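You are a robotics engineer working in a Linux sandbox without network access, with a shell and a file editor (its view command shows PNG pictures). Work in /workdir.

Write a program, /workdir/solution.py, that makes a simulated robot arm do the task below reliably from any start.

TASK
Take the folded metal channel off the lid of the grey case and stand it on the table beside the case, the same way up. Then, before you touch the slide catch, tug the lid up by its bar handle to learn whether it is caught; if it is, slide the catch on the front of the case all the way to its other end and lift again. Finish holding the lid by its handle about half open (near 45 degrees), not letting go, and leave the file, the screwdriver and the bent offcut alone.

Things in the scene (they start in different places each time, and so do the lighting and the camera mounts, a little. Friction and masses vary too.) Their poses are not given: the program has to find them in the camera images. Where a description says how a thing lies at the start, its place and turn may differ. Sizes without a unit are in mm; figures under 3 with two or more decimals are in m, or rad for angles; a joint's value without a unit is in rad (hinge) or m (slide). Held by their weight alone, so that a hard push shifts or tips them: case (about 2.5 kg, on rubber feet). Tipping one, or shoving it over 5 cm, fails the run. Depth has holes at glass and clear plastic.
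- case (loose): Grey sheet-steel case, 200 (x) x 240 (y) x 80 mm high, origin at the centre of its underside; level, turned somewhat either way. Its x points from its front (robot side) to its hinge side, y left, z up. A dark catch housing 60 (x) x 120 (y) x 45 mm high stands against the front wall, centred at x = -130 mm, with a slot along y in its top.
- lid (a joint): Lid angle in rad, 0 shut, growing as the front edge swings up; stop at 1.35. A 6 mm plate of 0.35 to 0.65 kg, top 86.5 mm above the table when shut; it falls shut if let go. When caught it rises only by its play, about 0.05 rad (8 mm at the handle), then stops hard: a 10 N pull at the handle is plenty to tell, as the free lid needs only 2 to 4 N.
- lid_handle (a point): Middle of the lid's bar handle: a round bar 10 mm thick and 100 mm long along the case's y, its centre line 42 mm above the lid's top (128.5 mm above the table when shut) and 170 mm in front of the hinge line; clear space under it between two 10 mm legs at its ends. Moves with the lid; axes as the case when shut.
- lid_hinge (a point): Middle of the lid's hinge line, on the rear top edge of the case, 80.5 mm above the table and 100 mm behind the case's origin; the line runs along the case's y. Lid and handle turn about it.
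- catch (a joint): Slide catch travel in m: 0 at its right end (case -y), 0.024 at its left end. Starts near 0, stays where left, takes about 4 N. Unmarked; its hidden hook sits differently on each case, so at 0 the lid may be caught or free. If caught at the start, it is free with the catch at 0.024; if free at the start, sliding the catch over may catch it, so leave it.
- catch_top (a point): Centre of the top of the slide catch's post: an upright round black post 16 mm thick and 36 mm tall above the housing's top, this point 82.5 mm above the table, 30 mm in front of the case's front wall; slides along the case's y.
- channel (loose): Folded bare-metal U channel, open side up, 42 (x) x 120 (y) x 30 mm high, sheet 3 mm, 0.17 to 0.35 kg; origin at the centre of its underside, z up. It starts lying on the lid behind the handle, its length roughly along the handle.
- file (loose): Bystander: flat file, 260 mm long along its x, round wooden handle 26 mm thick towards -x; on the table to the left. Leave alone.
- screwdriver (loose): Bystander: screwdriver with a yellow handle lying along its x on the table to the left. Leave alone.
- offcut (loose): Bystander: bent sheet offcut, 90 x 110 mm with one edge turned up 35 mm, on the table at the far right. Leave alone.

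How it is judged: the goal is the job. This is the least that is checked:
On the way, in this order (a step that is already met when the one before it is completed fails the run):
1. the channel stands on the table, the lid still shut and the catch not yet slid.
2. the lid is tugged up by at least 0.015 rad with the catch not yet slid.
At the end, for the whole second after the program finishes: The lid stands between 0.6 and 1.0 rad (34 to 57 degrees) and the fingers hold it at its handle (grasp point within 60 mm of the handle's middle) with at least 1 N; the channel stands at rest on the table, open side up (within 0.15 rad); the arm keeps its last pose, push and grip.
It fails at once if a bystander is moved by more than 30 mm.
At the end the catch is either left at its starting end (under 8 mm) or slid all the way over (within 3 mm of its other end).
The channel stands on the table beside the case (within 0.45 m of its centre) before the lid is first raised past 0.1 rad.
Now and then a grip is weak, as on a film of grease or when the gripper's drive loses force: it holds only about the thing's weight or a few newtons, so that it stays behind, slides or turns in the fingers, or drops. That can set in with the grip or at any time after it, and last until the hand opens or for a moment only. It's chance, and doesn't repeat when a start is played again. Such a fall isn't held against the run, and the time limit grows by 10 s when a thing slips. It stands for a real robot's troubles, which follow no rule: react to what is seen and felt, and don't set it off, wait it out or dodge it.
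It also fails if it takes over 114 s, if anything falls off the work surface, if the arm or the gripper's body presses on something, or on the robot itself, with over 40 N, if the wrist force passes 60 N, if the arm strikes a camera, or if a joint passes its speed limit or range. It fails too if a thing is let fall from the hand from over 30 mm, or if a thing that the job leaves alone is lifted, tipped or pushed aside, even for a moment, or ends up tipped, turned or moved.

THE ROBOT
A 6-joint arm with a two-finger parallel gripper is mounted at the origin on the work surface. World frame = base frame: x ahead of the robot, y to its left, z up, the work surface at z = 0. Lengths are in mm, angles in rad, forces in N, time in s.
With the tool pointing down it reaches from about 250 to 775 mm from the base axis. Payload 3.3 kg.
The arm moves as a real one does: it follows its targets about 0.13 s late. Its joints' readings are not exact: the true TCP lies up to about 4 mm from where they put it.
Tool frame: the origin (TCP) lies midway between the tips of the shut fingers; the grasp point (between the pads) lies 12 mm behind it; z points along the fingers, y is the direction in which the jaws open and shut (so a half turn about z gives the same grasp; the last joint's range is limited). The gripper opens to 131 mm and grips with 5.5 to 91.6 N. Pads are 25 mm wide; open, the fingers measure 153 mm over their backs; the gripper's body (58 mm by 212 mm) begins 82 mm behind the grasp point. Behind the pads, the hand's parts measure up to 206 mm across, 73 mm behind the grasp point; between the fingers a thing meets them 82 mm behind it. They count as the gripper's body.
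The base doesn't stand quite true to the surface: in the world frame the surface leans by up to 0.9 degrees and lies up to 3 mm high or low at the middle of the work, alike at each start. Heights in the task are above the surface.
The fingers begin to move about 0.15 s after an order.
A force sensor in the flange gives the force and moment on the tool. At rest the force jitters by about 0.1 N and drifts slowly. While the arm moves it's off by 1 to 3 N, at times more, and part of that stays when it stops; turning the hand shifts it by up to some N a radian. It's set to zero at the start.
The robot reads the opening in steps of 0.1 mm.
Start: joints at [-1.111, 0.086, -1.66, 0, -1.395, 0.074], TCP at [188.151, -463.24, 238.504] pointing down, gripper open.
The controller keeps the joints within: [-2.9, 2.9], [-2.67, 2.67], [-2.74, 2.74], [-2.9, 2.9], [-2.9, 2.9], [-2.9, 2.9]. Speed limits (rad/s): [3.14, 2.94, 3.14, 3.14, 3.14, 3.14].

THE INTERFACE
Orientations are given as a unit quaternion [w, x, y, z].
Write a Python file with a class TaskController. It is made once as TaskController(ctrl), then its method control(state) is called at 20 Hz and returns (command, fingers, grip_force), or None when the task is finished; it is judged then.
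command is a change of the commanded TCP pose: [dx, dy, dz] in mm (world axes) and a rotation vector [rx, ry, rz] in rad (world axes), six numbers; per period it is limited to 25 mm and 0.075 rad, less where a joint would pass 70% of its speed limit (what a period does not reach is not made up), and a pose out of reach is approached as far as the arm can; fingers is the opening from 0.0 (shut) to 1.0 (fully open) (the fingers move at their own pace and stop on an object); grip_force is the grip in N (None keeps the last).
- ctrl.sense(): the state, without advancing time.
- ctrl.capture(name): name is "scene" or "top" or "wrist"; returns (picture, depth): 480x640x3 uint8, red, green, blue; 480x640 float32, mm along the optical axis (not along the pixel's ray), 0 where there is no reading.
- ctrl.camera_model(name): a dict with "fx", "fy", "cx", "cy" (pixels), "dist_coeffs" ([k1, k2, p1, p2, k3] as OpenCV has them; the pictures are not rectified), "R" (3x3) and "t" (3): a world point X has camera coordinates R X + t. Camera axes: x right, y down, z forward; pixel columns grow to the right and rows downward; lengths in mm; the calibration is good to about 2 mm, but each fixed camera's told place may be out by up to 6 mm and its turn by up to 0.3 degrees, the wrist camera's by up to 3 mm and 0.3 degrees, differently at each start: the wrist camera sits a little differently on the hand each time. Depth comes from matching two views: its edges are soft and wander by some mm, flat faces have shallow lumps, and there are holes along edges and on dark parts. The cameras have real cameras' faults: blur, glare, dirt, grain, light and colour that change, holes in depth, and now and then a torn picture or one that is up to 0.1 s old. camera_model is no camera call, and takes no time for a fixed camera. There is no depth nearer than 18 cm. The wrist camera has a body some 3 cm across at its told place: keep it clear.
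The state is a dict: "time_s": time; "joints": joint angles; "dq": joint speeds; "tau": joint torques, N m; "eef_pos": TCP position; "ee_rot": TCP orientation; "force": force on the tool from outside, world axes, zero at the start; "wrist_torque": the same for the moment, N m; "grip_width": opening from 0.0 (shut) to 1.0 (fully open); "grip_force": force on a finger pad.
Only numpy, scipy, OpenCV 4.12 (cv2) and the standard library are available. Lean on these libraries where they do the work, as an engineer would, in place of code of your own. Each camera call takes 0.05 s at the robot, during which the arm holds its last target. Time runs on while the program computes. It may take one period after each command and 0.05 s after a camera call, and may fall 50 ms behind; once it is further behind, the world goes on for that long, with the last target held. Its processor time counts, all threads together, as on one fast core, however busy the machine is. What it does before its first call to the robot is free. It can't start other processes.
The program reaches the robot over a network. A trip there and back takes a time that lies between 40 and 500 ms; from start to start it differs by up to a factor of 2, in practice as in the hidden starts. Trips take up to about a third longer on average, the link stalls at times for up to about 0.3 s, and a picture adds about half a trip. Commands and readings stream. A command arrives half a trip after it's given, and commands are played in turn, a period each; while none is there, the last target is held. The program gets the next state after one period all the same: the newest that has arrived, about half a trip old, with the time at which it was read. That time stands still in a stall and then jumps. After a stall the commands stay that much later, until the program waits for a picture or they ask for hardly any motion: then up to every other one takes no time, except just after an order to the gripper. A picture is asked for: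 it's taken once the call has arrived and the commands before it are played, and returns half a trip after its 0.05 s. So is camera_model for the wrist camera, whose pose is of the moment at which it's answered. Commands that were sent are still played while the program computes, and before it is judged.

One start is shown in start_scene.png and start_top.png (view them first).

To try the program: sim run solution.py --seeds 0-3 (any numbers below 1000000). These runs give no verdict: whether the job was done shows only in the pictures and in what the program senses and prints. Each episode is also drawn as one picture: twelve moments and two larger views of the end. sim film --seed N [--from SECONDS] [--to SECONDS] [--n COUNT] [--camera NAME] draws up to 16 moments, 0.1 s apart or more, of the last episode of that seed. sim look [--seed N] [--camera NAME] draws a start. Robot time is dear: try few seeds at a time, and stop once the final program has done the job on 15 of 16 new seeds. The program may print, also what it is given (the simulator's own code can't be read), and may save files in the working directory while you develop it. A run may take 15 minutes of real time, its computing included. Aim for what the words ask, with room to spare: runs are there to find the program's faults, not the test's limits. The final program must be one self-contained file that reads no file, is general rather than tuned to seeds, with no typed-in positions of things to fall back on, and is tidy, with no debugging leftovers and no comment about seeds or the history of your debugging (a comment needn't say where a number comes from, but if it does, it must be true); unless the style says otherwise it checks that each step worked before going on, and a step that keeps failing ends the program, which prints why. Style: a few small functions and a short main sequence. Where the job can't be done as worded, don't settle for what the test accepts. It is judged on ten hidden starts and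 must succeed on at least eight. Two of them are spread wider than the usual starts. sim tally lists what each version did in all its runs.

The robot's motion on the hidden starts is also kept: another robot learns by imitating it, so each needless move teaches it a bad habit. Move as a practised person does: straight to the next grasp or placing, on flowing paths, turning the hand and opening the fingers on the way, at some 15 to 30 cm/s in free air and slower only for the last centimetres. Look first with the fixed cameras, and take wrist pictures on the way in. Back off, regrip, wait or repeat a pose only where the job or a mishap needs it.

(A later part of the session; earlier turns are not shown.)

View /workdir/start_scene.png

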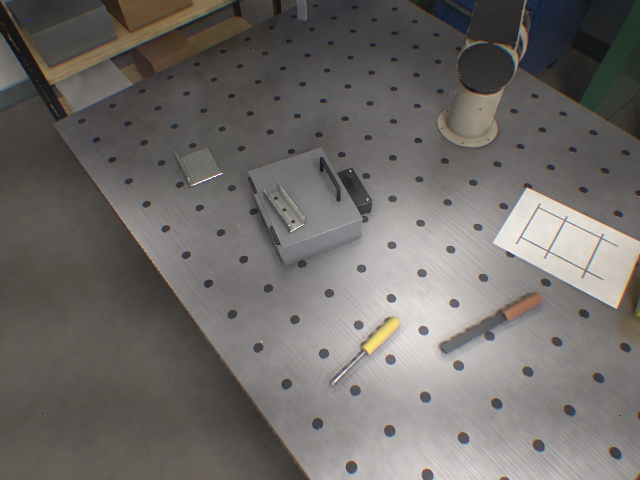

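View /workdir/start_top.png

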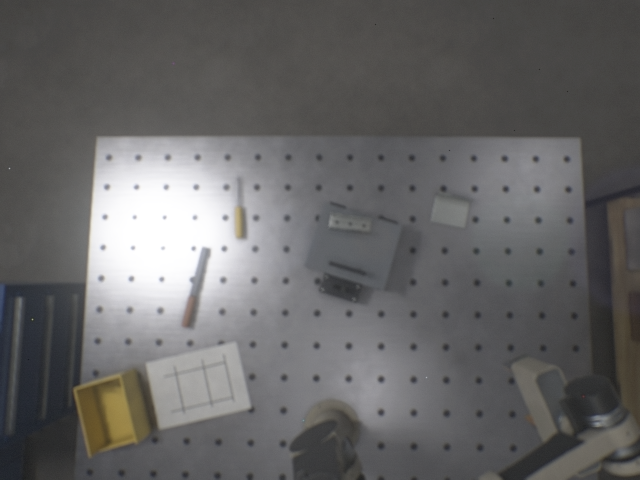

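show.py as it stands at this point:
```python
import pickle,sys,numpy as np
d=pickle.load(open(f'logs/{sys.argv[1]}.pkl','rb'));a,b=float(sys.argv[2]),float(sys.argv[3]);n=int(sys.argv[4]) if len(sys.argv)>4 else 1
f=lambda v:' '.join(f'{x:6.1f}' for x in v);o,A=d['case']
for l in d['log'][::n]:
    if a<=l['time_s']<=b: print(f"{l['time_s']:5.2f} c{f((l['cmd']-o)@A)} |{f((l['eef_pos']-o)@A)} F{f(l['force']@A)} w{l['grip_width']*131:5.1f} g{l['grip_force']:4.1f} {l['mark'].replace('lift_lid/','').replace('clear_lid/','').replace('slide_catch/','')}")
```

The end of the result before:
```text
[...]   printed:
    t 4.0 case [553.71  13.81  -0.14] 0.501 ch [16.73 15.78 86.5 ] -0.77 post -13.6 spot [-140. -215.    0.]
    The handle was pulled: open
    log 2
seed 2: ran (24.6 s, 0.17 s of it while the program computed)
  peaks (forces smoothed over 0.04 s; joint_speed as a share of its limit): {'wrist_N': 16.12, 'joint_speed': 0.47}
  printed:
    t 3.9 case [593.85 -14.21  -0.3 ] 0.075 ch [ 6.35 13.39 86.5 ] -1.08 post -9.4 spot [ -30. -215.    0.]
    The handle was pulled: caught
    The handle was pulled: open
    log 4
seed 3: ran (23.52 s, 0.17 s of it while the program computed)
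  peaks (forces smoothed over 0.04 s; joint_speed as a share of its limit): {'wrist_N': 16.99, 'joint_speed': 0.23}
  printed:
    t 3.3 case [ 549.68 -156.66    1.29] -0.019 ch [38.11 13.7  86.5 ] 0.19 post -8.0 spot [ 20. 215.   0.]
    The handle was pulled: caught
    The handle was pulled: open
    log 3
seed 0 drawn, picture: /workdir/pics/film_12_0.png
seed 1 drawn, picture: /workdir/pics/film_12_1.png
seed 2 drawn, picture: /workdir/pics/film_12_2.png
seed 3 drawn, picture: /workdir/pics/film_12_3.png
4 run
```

```bash
cd /workdir; python3 show.py 3 6.5 30 2; python3 show.py 2 12 30 2; python3 t3.py 3 4 | tail -2
```

View /workdir/pics/film_12_3.png

```text
 6.55 c  19.9  215.0   23.0 |  27.8  215.3   71.6 F  -0.3   -0.3   -3.1 w 42.0 g14.0 carry_channel/move
 6.65 c  19.9  215.0   16.8 |  23.8  215.1   53.7 F   0.5    0.5   -3.6 w 42.0 g14.0 carry_channel/move
 6.75 c  20.0  215.0   12.4 |  21.3  215.0   39.7 F   1.0    0.3   -2.5 w 42.0 g14.0 carry_channel/move
 6.85 c  20.0  215.0    9.8 |  20.7  215.0   29.6 F  -0.0   -0.6   -3.3 w 42.0 g14.0 carry_channel/move
 6.95 c  20.0  215.0    8.7 |  20.7  214.9   22.0 F   0.2   -0.2   -3.0 w 42.0 g14.0 carry_channel/move
 7.05 c  20.0  215.0    8.5 |  20.5  214.9   16.0 F   0.8   -0.6   -2.4 w 42.0 g14.0 carry_channel/move
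 7.13 c  20.0  215.0    8.5 |  20.2  214.8   12.6 F   0.9   -0.7   -3.7 w 42.0 g14.0 carry_channel/wait
 7.25 c  20.0  215.0    8.5 |  20.1  214.8   10.1 F   0.8   -0.7   -2.7 w 42.0 g14.0 carry_channel/wait
 7.32 c  20.0  215.0    8.5 |  20.2  214.8    9.5 F   0.1   -0.6   -2.7 w 42.0 g14.0 carry_channel/wait
 7.45 c  20.0  215.0    8.5 |  20.3  214.8    9.3 F   0.3   -0.6   -2.2 w 42.0 g14.0 carry_channel/wait
 7.55 c  20.0  215.0    8.5 |  20.3  214.9    9.3 F   0.3   -0.6   -2.4 w 42.0 g14.0 carry_channel/wait
 7.65 c  20.0  215.0    8.5 |  20.3  214.9    9.3 F   0.4   -0.8   -1.8 w 42.0 g14.0 carry_channel/wait
 7.73 c  20.0  215.0    8.5 |  20.3  214.8    9.3 F   0.5   -0.7   -1.5 w 42.0 g14.0 carry_channel/wait
 7.85 c  20.0  215.0    8.4 |  20.3  214.9    9.3 F  -0.1   -0.3    3.5 w 42.0 g14.0 carry_channel/release/wait
 7.93 c  20.0  215.0    8.4 |  20.3  214.8    9.3 F  -0.0   -0.5    3.6 w 42.0 g14.0 carry_channel/release/wait
 8.05 c  20.0  215.0    8.4 |  20.3  214.9    9.3 F  -0.2   -0.4    3.5 w 42.0 g14.0 carry_channel/release/wait
 8.15 c  20.0  215.0    8.4 |  20.3  214.8    9.3 F  -0.6   -0.3    6.7 w 42.0 g14.0 carry_channel/release/wait
 8.25 c  20.0  215.0    8.9 |  20.2  214.8    9.0 F   0.2   -0.3   -0.4 w 48.3 g 0.0 reach_handle/move
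 8.35 c  20.0  215.0   16.4 |  20.0  214.8    8.5 F   0.6   -0.8   -0.3 w 58.6 g 0.0 reach_handle/move
 8.44 c  20.0  214.9   36.8 |  19.9  214.8    8.4 F   0.5   -0.5   -0.1 w 59.7 g 0.0 reach_handle/move
 8.55 c  18.4  212.2   62.8 |  19.9  214.8    8.4 F   0.3   -1.1   -0.2 w 60.0 g 0.0 reach_handle/move
 8.65 c  12.4  201.5   84.8 |  19.4  214.7    8.9 F   1.7   -0.2   -1.0 w 60.0 g 0.0 reach_handle/move
 8.72 c   2.5  183.8  102.9 |  15.9  214.0   14.4 F   0.6   -0.6   -3.8 w 60.0 g 0.0 reach_handle/move
 8.85 c  -8.4  164.6  120.1 |  15.4  214.0   40.7 F   0.2   -0.3   -1.0 w 60.0 g 0.0 reach_handle/move
 8.95 c -18.8  145.3  135.9 |  14.2  210.4   65.9 F   1.7    0.6    0.3 w 60.0 g 0.0 reach_handle/move
 9.05 c -27.4  126.3  145.8 |  10.3  198.5   89.1 F   1.9    1.9   -0.4 w 53.5 g 0.0 reach_handle/move
 9.15 c -34.2  107.4  149.6 |   1.0  180.9  107.9 F   1.9   -0.5   -0.3 w 36.2 g 0.0 reach_handle/move
 9.25 c -40.5   88.5  151.7 |  -9.8  161.7  124.7 F  -0.3   -0.1    0.5 w 32.5 g 0.0 reach_handle/move
 9.33 c -46.8   69.6  153.8 | -17.6  145.6  136.7 F  -0.5   -2.0    0.5 w 32.1 g 0.0 reach_handle/move
 9.44 c -53.1   50.8  155.9 | -26.0  124.9  146.5 F  -0.6   -0.5    0.8 w 32.1 g 0.0 reach_handle/move
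 9.53 c -59.4   31.9  158.0 | -32.4  107.5  150.0 F  -0.1   -0.8    1.1 w 32.1 g 0.0 reach_handle/move
 9.63 c -65.2   14.3  158.9 | -39.0   88.5  152.0 F  -0.4   -0.1    0.2 w 32.1 g 0.0 reach_handle/move
 9.74 c -68.9    3.2  153.9 | -45.9   67.9  154.1 F   1.1   -1.0    0.5 w 32.1 g 0.0 reach_handle/move
 9.83 c -70.0    0.1  142.2 | -51.6   50.6  156.0 F   0.2   -1.0   -0.2 w 32.1 g 0.0 reach_handle/move
 9.95 c -70.0    0.0  130.4 | -58.5   29.0  158.1 F   0.5   -1.2    0.4 w 32.1 g 0.0 reach_handle/move
10.05 c -69.9    0.0  121.9 | -64.4   14.0  157.1 F   0.9   -0.7   -0.6 w 32.1 g 0.0 reach_handle/move
10.15 c -69.9    0.0  115.9 | -67.7    5.0  151.6 F  -0.1   -1.4    0.4 w 32.1 g 0.0 reach_handle/move
10.25 c -69.9    0.0  113.0 | -68.8    1.7  140.7 F   0.6   -1.6   -0.1 w 32.1 g 0.0 reach_handle/move
10.35 c -69.9    0.0  112.5 | -70.0    1.1  128.8 F  -0.2   -0.8   -0.9 w 32.1 g 0.0 reach_handle/move
10.43 c -69.9    0.0  112.5 | -70.3    0.8  121.5 F  -0.9   -0.9   -1.1 w 32.1 g 0.0 pull_handle/close/wait
10.54 c -69.9    0.0  112.5 | -70.1    0.5  115.7 F   0.5   -0.3    0.1 w 32.1 g 0.0 pull_handle/close/wait
10.65 c -69.9    0.0  112.5 | -69.9    0.2  113.6 F  -0.1   -0.6   -0.9 w 32.1 g 0.0 pull_handle/close/wait
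10.75 c -69.9    0.0  112.5 | -69.6   -0.0  113.3 F   0.5   -0.7   -0.5 w 31.7 g 0.0 pull_handle/close/wait
10.85 c -69.9    0.0  112.5 | -69.5   -0.1  113.3 F   0.6   -0.7   -0.3 w 15.8 g 0.0 pull_handle/close/wait
10.95 c -69.5    0.0  113.7 | -70.9   -0.3  112.9 F  -6.8    2.3   12.7 w  9.7 g 8.0 pull_handle/move
11.05 c -68.8    0.0  116.1 | -70.9   -0.3  113.0 F  -6.6    2.2   13.1 w  9.7 g 8.0 pull_handle/move
11.08 c -68.0    0.0  118.5 | -70.9   -0.3  113.0 F  -6.4    2.2   12.7 w  9.7 g 8.0 pull_handle/move
11.25 c -67.5    0.0  120.2 | -70.9   -0.3  113.0 F  -6.9    2.2   12.9 w  9.7 g 8.0 pull_handle/move
11.33 c -67.2    0.0  120.8 | -70.9   -0.3  113.0 F  -6.6    2.2   12.5 w  9.7 g 8.0 pull_handle/move
11.43 c -67.0    0.0  121.4 | -70.9   -0.3  113.4 F  -1.7    1.0   -3.1 w  9.7 g 8.0 pull_handle/move
11.55 c -66.8    0.0  122.0 | -70.2   -0.4  115.9 F  -2.1    5.4   -3.1 w  9.7 g 8.0 pull_handle/move
11.64 c -66.6    0.0  122.5 | -69.7   -0.4  117.7 F  -3.7    6.3   -2.5 w  9.7 g 8.0 pull_handle/move
11.74 c -66.4    0.0  123.1 | -69.5   -0.4  118.3 F  -3.4    6.8   -3.0 w  9.7 g 8.0 pull_handle/move
11.84 c -66.2    0.0  123.6 | -69.3   -0.4  118.8 F  -3.5    6.9   -3.4 w  9.7 g 8.0 pull_handle/move
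11.95 c -65.9    0.0  124.2 | -69.1   -0.4  119.4 F  -3.1    7.0   -3.3 w  9.7 g 8.0 pull_handle/move
12.05 c -65.7    0.0  124.8 | -69.0   -0.4  119.9 F  -3.6    6.9   -3.1 w  9.7 g 8.0 pull_handle/move
12.15 c -65.5    0.0  125.3 | -68.9   -0.4  120.4 F  -3.7    7.2   -2.7 w  9.7 g 8.0 pull_handle/move
12.25 c -65.3    0.0  125.9 | -68.7   -0.4  120.9 F  -3.5    7.3   -3.1 w  9.7 g 8.0 pull_handle/move
12.35 c -65.1    0.0  126.4 | -68.6   -0.4  121.2 F  -2.9    6.9   -7.1 w  9.7 g 8.0 pull_handle/move
12.45 c -65.2    0.0  126.2 | -68.5   -0.5  121.4 F  -2.6    4.3  -10.2 w  9.7 g 8.0 pull_handle/move
12.54 c -66.5    0.0  122.5 | -68.4   -0.5  121.7 F  -1.7    3.9  -13.9 w  9.7 g 8.0 pull_handle/move
12.65 c -68.0    0.0  118.2 | -68.2   -0.6  122.2 F  -2.9    0.2  -17.4 w  9.7 g 8.0 pull_handle/move
12.75 c -69.2    0.0  114.7 | -67.7   -0.7  123.3 F  -3.1   -0.6  -16.9 w  9.7 g 8.0 pull_handle/move
12.84 c -69.4    0.0  114.2 | -67.5   -0.8  123.4 F  -2.3    0.1  -17.0 w  9.7 g 8.0 pull_handle/release/wait
12.95 c -69.4    0.0  114.2 | -66.9   -1.0  122.6 F  -7.1    0.8   -2.6 w  9.7 g 8.0 pull_handle/release/wait
13.05 c -69.4    0.0  114.2 | -67.7   -0.9  120.0 F  -8.2   -0.9   -0.0 w  9.7 g 8.0 pull_handle/release/wait
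13.15 c -69.4    0.0  114.2 | -68.4   -0.9  117.8 F  -7.2   -1.9   -0.8 w  9.7 g 8.0 pull_handle/release/wait
13.25 c -69.4    0.0  114.6 | -67.3   -1.1  117.4 F   0.1   -1.4   -0.9 w 14.7 g 0.0 push_post/move
13.35 c -69.4    0.0  119.9 | -66.3   -1.4  117.4 F   0.4   -0.8    0.4 w 29.2 g 0.0 push_post/move
13.45 c -69.8   -0.2  134.1 | -67.3   -1.1  116.6 F   0.3   -0.6   -0.1 w 31.7 g 0.0 push_post/move
13.54 c -74.6   -3.2  147.6 | -68.3   -0.9  115.7 F  -0.1   -0.6   -0.9 w 31.9 g 0.0 push_post/move
13.64 c -87.3  -10.8  151.7 | -68.3   -0.9  116.3 F   1.2   -0.6   -0.6 w 32.1 g 0.0 push_post/move
13.75 c-104.1  -21.0  150.6 | -71.5   -0.2  122.2 F  -0.8   -1.6   -0.8 w 32.1 g 0.0 push_post/move
13.85 c-119.6  -30.2  147.4 | -72.2   -0.4  136.5 F   0.8   -1.2   -0.7 w 32.1 g 0.0 push_post/move
13.94 c-128.2  -35.5  136.8 | -75.5   -4.5  148.6 F   0.6    0.3    1.0 w 32.1 g 0.0 push_post/move
14.05 c-130.0  -36.5  118.9 | -88.0  -14.3  154.4 F  -0.8    0.6    1.9 w 17.6 g 0.0 push_post/move
14.15 c-130.0  -36.5  100.9 |-107.3  -23.6  151.9 F  -1.4   -1.3    0.6 w  2.6 g 0.0 push_post/move
14.23 c-130.0  -36.5   87.4 |-120.3  -30.1  147.7 F  -0.9   -1.6    0.1 w  0.5 g 0.0 push_post/move
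14.35 c-130.0  -36.5   78.3 |-127.2  -35.8  134.9 F   0.4   -1.2   -0.0 w  0.5 g 0.0 push_post/move
14.45 c-130.0  -36.5   73.8 |-129.0  -37.1  118.9 F  -0.1    0.1   -0.2 w  0.5 g 0.0 push_post/move
14.54 c-130.0  -36.5   73.0 |-129.9  -37.2  103.5 F   0.1   -0.7   -0.7 w  0.5 g 0.0 push_post/move
14.65 c-130.0  -34.8   72.6 |-130.2  -37.0   89.1 F   0.7   -1.6   -0.3 w  0.5 g 0.0 push_post/move
14.74 c-130.0  -31.4   71.8 |-130.2  -37.0   80.7 F  -0.4    0.3   -0.4 w  0.5 g 0.0 push_post/move
14.85 c-130.0  -28.0   71.0 |-130.2  -37.0   75.6 F  -0.2   -1.2   -0.1 w  0.5 g 0.0 push_post/move
14.94 c-130.0  -24.6   70.3 |-130.0  -36.9   74.5 F   0.2   -0.6   -0.2 w  0.5 g 0.0 push_post/move
15.05 c-130.0  -21.2   69.5 |-130.4  -35.8   73.2 F  -0.3   -2.0   -0.1 w  0.5 g 0.0 push_post/move
15.15 c-130.0  -17.8   68.7 |-130.9  -32.3   71.4 F   0.8   -0.5    0.7 w  0.5 g 0.0 push_post/move
15.25 c-130.0  -14.4   67.9 |-131.0  -28.3   69.8 F  -0.8   -4.1    3.4 w  0.5 g 1.9 push_post/move
15.35 c-130.0  -11.0   67.1 |-130.6  -24.7   69.4 F  -1.1   -4.9    3.0 w  0.5 g 1.9 push_post/move
15.44 c-130.0   -7.6   66.4 |-130.4  -21.3   69.1 F  -1.6   -5.7    3.1 w  0.5 g 1.9 push_post/move
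15.54 c-130.0   -5.8   65.9 |-130.1  -17.7   68.8 F  -0.5   -5.2    3.5 w  0.5 g 1.9 push_post/move
15.65 c-130.0   -5.4   65.8 |-129.8  -13.9   68.2 F   0.6   -4.6    4.2 w  0.5 g 2.0 push_post/move
15.75 c-130.0   -5.0   65.6 |-129.6  -10.5   67.5 F   0.5   -5.1    4.1 w  0.5 g 2.1 push_post/move
15.85 c-130.0   -4.6   65.5 |-129.5   -7.7   66.9 F   0.0   -7.9    5.3 w  0.5 g 4.2 push_post/move
15.94 c-130.0   -5.1   66.1 |-129.4   -7.2   66.9 F  -1.3  -13.1    6.2 w  0.5 g 6.1 reach_handle/move
16.05 c-130.0   -6.7   71.0 |-129.4   -6.8   66.9 F  -1.9  -14.1    8.0 w  0.5 g 6.5 reach_handle/move
16.15 c-130.0   -8.3   84.4 |-129.4   -6.7   66.9 F  -1.9  -14.4    8.8 w  0.5 g 6.7 reach_handle/move
16.24 c-130.0   -8.6  103.3 |-129.3   -6.6   67.0 F  -1.5  -11.6    2.6 w  0.5 g 5.3 reach_handle/move
16.35 c-129.8   -8.6  123.1 |-129.7   -6.4   68.3 F   4.4   -7.0   -8.2 w  0.5 g 3.2 reach_handle/move
16.45 c-125.6   -8.0  139.9 |-132.0   -5.6   75.5 F   1.6   -5.7   -8.3 w  0.5 g 2.9 reach_handle/move
16.55 c-113.0   -6.2  149.9 |-132.3   -4.9   91.5 F   0.6   -1.0   -1.4 w  0.5 g 0.0 reach_handle/move
16.64 c -94.8   -3.6  155.2 |-130.8   -5.2  109.4 F  -0.6   -0.7    0.7 w  0.5 g 0.0 reach_handle/move
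16.75 c -78.9   -1.3  156.6 |-128.0   -6.0  128.6 F  -0.0   -1.7   -0.3 w  0.5 g 0.0 reach_handle/move
16.85 c -71.2   -0.2  149.5 |-119.2   -5.9  143.3 F  -0.5   -0.5   -0.8 w  0.5 g 0.0 reach_handle/move
16.94 c -70.0   -0.0  137.0 |-104.9   -4.4  152.6 F  -0.9    1.3    1.1 w  8.4 g 0.0 reach_handle/move
17.05 c -70.0    0.0  126.5 | -86.8   -2.0  156.6 F   1.0    0.1    1.7 w 27.9 g 0.0 reach_handle/move
17.15 c -69.9    0.0  119.1 | -76.5   -0.1  153.0 F   1.6    0.2    0.5 w 31.5 g 0.0 reach_handle/move
17.25 c -69.9    0.0  114.3 | -72.1    0.5  143.4 F   0.9   -1.4   -1.1 w 31.9 g 0.0 reach_handle/move
17.35 c -69.9    0.0  112.6 | -69.4    0.1  133.4 F   1.1   -1.2   -0.2 w 31.9 g 0.0 reach_handle/move
17.44 c -69.9    0.0  112.5 | -69.9    0.3  124.8 F  -0.1   -0.7   -0.9 w 32.1 g 0.0 pull_handle/close/wait
17.55 c -69.9    0.0  112.5 | -70.2    0.3  117.6 F  -0.1   -0.9   -0.6 w 32.1 g 0.0 pull_handle/close/wait
17.65 c -69.9    0.0  112.5 | -70.0    0.3  114.3 F   0.7   -0.9   -0.6 w 32.1 g 0.0 pull_handle/close/wait
17.75 c -69.9    0.0  112.5 | -69.7    0.2  113.5 F   0.6   -0.8   -0.1 w 32.1 g 0.0 pull_handle/close/wait
17.84 c -69.9    0.0  112.5 | -69.5    0.2  113.4 F   0.5   -0.4    0.0 w 24.0 g 0.0 pull_handle/close/wait
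17.95 c -69.8    0.0  112.8 | -69.6    0.1  113.3 F  -2.6    1.2    4.8 w  9.7 g 8.0 pull_handle/move
18.05 c -69.1    0.0  114.9 | -69.6    0.1  113.4 F  -2.1    1.2    5.2 w  9.7 g 8.0 pull_handle/move
18.15 c -68.4    0.0  117.3 | -69.6    0.1  113.3 F  -2.0    1.2    5.6 w  9.7 g 8.0 pull_handle/move
18.25 c -67.7    0.0  119.5 | -69.6    0.1  113.3 F  -2.0    1.1    5.2 w  9.7 g 8.0 pull_handle/move
18.35 c -67.3    0.0  120.6 | -69.6    0.1  113.3 F  -2.1    1.4    5.5 w  9.7 g 8.0 pull_handle/move
18.45 c -67.1    0.0  121.1 | -69.6    0.1  113.7 F   2.5    0.5   -4.4 w  9.7 g 8.0 pull_handle/move
18.55 c -66.9    0.0  121.7 | -69.0    0.1  116.0 F   3.1    0.5   -4.7 w  9.7 g 8.0 pull_handle/move
18.65 c -66.7    0.0  122.2 | -68.3    0.2  118.3 F   1.2    0.8   -4.1 w  9.7 g 8.0 pull_handle/move
18.74 c -66.5    0.0  122.8 | -67.9    0.1  119.3 F   0.8    1.0   -4.4 w  9.7 g 8.0 pull_handle/move
18.85 c -66.3    0.0  123.4 | -67.7    0.1  120.1 F   0.5    0.9   -4.3 w  9.7 g 8.0 pull_handle/move
18.93 c -66.0    0.0  123.9 | -67.5    0.1  120.7 F   0.1    1.0   -4.0 w  9.7 g 8.0 pull_handle/move
19.04 c -65.8    0.0  124.5 | -67.3    0.1  121.4 F  -0.4    1.6   -3.8 w  9.7 g 8.0 pull_handle/move
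19.14 c -65.6    0.0  125.0 | -67.0    0.1  122.2 F  -0.9    1.9   -4.4 w  9.7 g 8.0 pull_handle/move
19.25 c -65.4    0.0  125.6 | -66.6    0.1  123.4 F  -1.2    2.3   -3.2 w  9.7 g 8.0 pull_handle/move
19.34 c -65.2    0.0  126.2 | -66.3    0.1  124.2 F  -1.8    2.6   -3.0 w  9.7 g 8.0 pull_handle/move
19.43 c -65.0    0.0  126.7 | -66.1    0.1  124.8 F  -2.1    2.9   -2.9 w  9.7 g 8.0 pull_handle/move
19.55 c -64.8    0.0  127.1 | -65.8    0.1  125.6 F  -2.1    3.5   -3.2 w  9.7 g 8.0 pull_handle/move
19.65 c -64.4    0.0  128.2 | -65.6    0.1  126.2 F  -2.5    3.6   -2.6 w  9.7 g 8.0 pull_handle/move
19.75 c -63.0    0.0  131.2 | -65.4    0.1  126.7 F  -2.8    3.7   -2.6 w  9.7 g 8.0 pull_handle/move
19.85 c -61.3    0.0  135.3 | -65.2    0.1  127.2 F  -2.6    3.3   -3.0 w  9.7 g 8.0 pull_handle/move
19.95 c -59.5    0.0  139.4 | -65.0    0.1  127.9 F  -3.0    3.5   -3.2 w  9.7 g 8.0 pull_handle/move
20.05 c -57.3    0.0  144.2 | -64.2    0.1  130.0 F  -3.5    3.5   -3.0 w  9.7 g 8.0 pull_handle/move
20.14 c -53.5    0.0  151.2 | -62.9    0.1  133.3 F  -4.3    3.3   -3.2 w  9.7 g 8.0 pull_handle/move
20.24 c -48.1    0.0  160.1 | -61.2    0.1  137.4 F  -4.6    3.6   -2.7 w  9.7 g 8.0 pull_handle/move
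20.35 c -41.9    0.0  169.1 | -58.9    0.1  142.5 F  -4.2    4.3   -3.3 w  9.7 g 8.0 pull_handle/move
20.43 c -35.1    0.0  177.8 | -56.3    0.1  147.9 F  -2.5    3.5   -3.8 w  9.7 g 8.0 pull_handle/move
20.54 c -27.8    0.0  186.0 | -50.7    0.0  158.1 F   0.1    4.8   -3.3 w  9.7 g 8.0 pull_handle/move
20.65 c -20.0    0.0  193.7 | -44.0    0.1  168.6 F  -0.8    4.9   -4.0 w  9.7 g 8.0 pull_handle/move
20.73 c -11.7    0.0  200.9 | -38.7    0.0  176.0 F  -2.4    4.4   -3.9 w  9.7 g 8.0 pull_handle/move
20.84 c  -3.0    0.0  207.6 | -31.3    0.1  185.1 F  -1.0    4.1   -2.6 w  9.7 g 8.0 pull_handle/move
20.95 c   5.7    0.0  213.5 | -23.3    0.1  193.9 F  -0.9    4.6   -2.3 w  9.7 g 8.0 pull_handle/move
21.05 c  11.8    0.0  217.4 | -15.3    0.1  201.5 F  -2.7    4.7   -3.2 w  9.7 g 8.0 pull_handle/move
21.15 c  13.8    0.0  218.6 |  -6.9    0.1  208.6 F  -2.5    4.6   -1.5 w  9.7 g 8.0 pull_handle/move
21.23 c  13.9    0.0  218.6 |   0.3    0.1  214.0 F  -2.3    5.3   -1.2 w  9.7 g 8.0 pull_handle/wait
21.35 c  13.9    0.0  218.6 |   9.1    0.1  219.9 F  -3.1    5.3    0.3 w  9.7 g 8.0 pull_handle/wait
21.43 c  13.9    0.0  218.6 |  12.8    0.1  222.2 F  -3.3    5.6    1.3 w  9.5 g16.1 pull_handle/wait
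21.55 c  13.9    0.0  218.6 |  14.3    0.1  223.0 F  -3.2    4.2   -0.3 w  9.5 g16.0 pull_handle/wait
21.65 c  13.9    0.0  218.6 |  14.3    0.1  223.1 F  -2.7    3.8   -1.6 w  9.5 g16.0 pull_handle/wait
21.75 c  13.9    0.0  218.6 |  14.3    0.1  223.1 F  -2.5    4.1   -1.7 w  9.5 g16.0 pull_handle/wait
21.85 c  13.9    0.0  218.6 |  14.3    0.1  223.1 F  -2.1    3.9   -1.8 w  9.5 g16.0 pull_handle/wait
21.94 c  13.9    0.0  218.6 |  14.3    0.1  223.1 F  -2.4    4.3   -1.8 w  9.5 g16.0 pull_handle/wait
22.05 c  13.9    0.0  218.6 |  14.3    0.1  223.1 F  -2.3    4.0   -2.0 w  9.5 g16.0 
12.03 c -69.5   -0.1  113.7 | -70.5   -0.5  113.1 F  -2.0    1.5    9.2 w  9.7 g 8.0 pull_handle/move
12.14 c -68.8   -0.1  116.1 | -70.4   -0.5  113.1 F  -2.3    1.8    9.0 w  9.7 g 8.0 pull_handle/move
12.24 c -68.0   -0.1  118.5 | -70.4   -0.5  113.1 F  -2.2    1.5    9.3 w  9.7 g 8.0 pull_handle/move
12.34 c -67.5   -0.1  120.2 | -70.4   -0.5  113.1 F  -2.2    1.6    8.9 w  9.7 g 8.0 pull_handle/move
12.43 c -67.2   -0.1  120.8 | -70.4   -0.4  113.1 F  -2.6    0.9    9.1 w  9.7 g 8.0 pull_handle/move
12.53 c -67.0   -0.1  121.4 | -70.4   -0.4  113.2 F  -2.5   -1.9    2.7 w  9.7 g 8.0 pull_handle/move
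12.64 c -66.8   -0.1  122.0 | -70.1   -0.3  114.5 F  -0.1   -4.0   -3.4 w  9.7 g 8.0 pull_handle/move
12.74 c -66.6   -0.1  122.5 | -69.4   -0.4  117.0 F  -2.6   -3.2   -2.2 w  9.7 g 8.0 pull_handle/move
12.84 c -66.4   -0.1  123.1 | -68.9   -0.3  118.4 F  -3.1   -3.1   -2.5 w  9.7 g 8.0 pull_handle/move
12.93 c -66.2   -0.1  123.6 | -68.7   -0.3  119.1 F  -3.6   -3.2   -2.4 w  9.7 g 8.0 pull_handle/move
13.04 c -66.0   -0.1  124.2 | -68.6   -0.3  119.6 F  -4.0   -3.6   -2.2 w  9.7 g 8.0 pull_handle/move
13.12 c -65.7   -0.1  124.8 | -68.4   -0.3  120.0 F  -3.7   -3.3   -2.1 w  9.7 g 8.0 pull_handle/move
13.24 c -65.5   -0.1  125.3 | -68.2   -0.3  120.9 F  -4.1   -3.6   -2.1 w  9.7 g 8.0 pull_handle/move
13.31 c -65.3   -0.1  125.9 | -68.0   -0.3  121.2 F  -4.0   -3.4   -2.2 w  9.7 g 8.0 pull_handle/move
13.44 c -65.1   -0.1  126.4 | -67.8   -0.3  122.0 F  -4.8   -3.6   -2.2 w  9.7 g 8.0 pull_handle/move
13.54 c -64.9   -0.1  127.0 | -67.6   -0.3  122.5 F  -4.5   -3.4   -2.0 w  9.7 g 8.0 pull_handle/move
13.64 c -64.7   -0.1  127.6 | -67.4   -0.3  123.1 F  -4.7   -3.6   -2.3 w  9.7 g 8.0 pull_handle/move
13.72 c -64.4   -0.1  128.1 | -67.3   -0.3  123.5 F  -4.8   -3.4   -2.3 w  9.7 g 8.0 pull_handle/move
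13.82 c -64.2   -0.1  128.7 | -67.1   -0.3  124.1 F  -4.7   -3.5   -2.6 w  9.7 g 8.0 pull_handle/move
13.93 c -64.0   -0.1  129.2 | -66.9   -0.3  124.7 F  -5.0   -3.2   -2.1 w  9.7 g 8.0 pull_handle/move
14.04 c -63.9   -0.1  129.6 | -66.7   -0.3  125.3 F  -5.1   -3.6   -1.5 w  9.7 g 8.0 pull_handle/move
14.12 c -63.4   -0.1  130.7 | -66.5   -0.3  125.8 F  -5.0   -3.4   -1.8 w  9.7 g 8.0 pull_handle/move
14.22 c -62.1   -0.1  133.7 | -66.3   -0.3  126.3 F  -5.2   -3.5   -1.6 w  9.7 g 8.0 pull_handle/move
14.33 c -60.3   -0.1  137.8 | -66.1   -0.3  126.9 F  -5.7   -3.8   -1.7 w  9.7 g 8.0 pull_handle/move
14.44 c -58.3   -0.1  142.1 | -65.9   -0.3  127.5 F  -5.8   -3.3   -2.3 w  9.7 g 8.0 pull_handle/move
14.53 c -55.3   -0.1  148.1 | -65.6   -0.3  128.1 F  -5.8   -3.5   -2.2 w  9.7 g 8.0 pull_handle/move
14.63 c -50.4   -0.1  156.4 | -64.8   -0.2  130.4 F  -6.0   -4.4   -1.8 w  9.7 g 8.0 pull_handle/move
14.73 c -44.5   -0.1  165.5 | -63.4   -0.2  133.9 F  -7.3   -3.7   -0.8 w  9.7 g 8.0 pull_handle/move
14.84 c -37.9   -0.1  174.4 | -61.4   -0.2  138.6 F  -7.3   -3.8   -0.2 w  9.7 g 8.0 pull_handle/move
14.93 c -30.8   -0.1  182.7 | -59.3   -0.2  143.2 F  -8.1   -4.4   -0.7 w  9.7 g 8.0 pull_handle/move
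15.04 c -23.2   -0.1  190.7 | -54.4   -0.3  152.9 F  -7.0   -2.3   -0.6 w  9.7 g 8.0 pull_handle/move
15.14 c -15.1   -0.1  198.1 | -48.2   -0.3  163.3 F  -6.2   -0.4    0.2 w  9.7 g 8.0 pull_handle/move
15.24 c  -6.6   -0.1  205.0 | -41.7   -0.3  172.8 F  -7.0   -0.1    1.0 w  9.7 g 8.0 pull_handle/move
15.32 c   2.3   -0.1  211.3 | -36.1   -0.2  180.0 F  -8.2   -0.4    2.0 w  9.7 g 8.0 pull_handle/move
15.44 c   9.8   -0.1  216.2 | -27.8   -0.2  189.7 F  -9.7    0.1    5.7 w  9.7 g 8.0 pull_handle/move
15.53 c  13.3   -0.1  218.3 | -20.6   -0.2  196.9 F -10.4    1.7    6.7 w  9.7 g 8.0 pull_handle/move
15.61 c  13.9   -0.1  218.7 | -14.5   -0.2  202.5 F -11.2    1.6    7.8 w  9.7 g 8.0 pull_handle/move
15.74 c  13.9   -0.1  218.7 |  -2.9   -0.2  211.8 F -10.8    4.0   11.0 w  9.7 g 8.0 pull_handle/wait
15.83 c  13.9   -0.1  218.7 |   3.8   -0.2  216.6 F -11.4    3.3   13.1 w  9.7 g 8.0 pull_handle/wait
15.94 c  13.9   -0.1  218.7 |   9.5   -0.1  220.3 F -10.2    3.5   14.4 w  9.7 g 8.0 pull_handle/wait
16.04 c  13.9   -0.1  218.7 |  11.9   -0.1  221.7 F -10.7    3.5   13.3 w  9.5 g16.0 pull_handle/wait
16.12 c  13.9   -0.1  218.7 |  12.3   -0.1  221.9 F -10.6    2.9   12.8 w  9.5 g16.0 pull_handle/wait
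16.22 c  13.9   -0.1  218.7 |  12.4   -0.1  221.9 F -10.2    2.4   12.2 w  9.5 g16.0 pull_handle/wait
16.32 c  13.9   -0.1  218.7 |  12.4   -0.1  221.9 F  -9.8    2.7   12.0 w  9.5 g16.0 pull_handle/wait
16.43 c  13.9   -0.1  218.7 |  12.4   -0.1  221.9 F  -9.9    2.6   11.6 w  9.5 g16.0 pull_handle/wait
3 mount [-0.2  0.9  0. ] cam [ 41.5  10.8 206.2] front [-101.7 -101.9  -98.   -98.2 -100.7  -49.4] back [ 99.6  99.9 100.1 100.4  67.6] r [-120.5 -119.6 -120.4] l [ 50.5 127.1 127.1] bar [-73.3 -67.4 -64.8]
4 mount [-2.1  1.1  0. ] cam [ 12.6  16.7 213.6] front [-100.4 -100.6 -101.  -100.3  -99.7 -100. ] back [100.4 101.2  70.6 100.8  99. ] r [-121.5 -120.8 -121.3] l [125.1 124.5 119.5] bar [-74.8 -70.6 -66.8]
```

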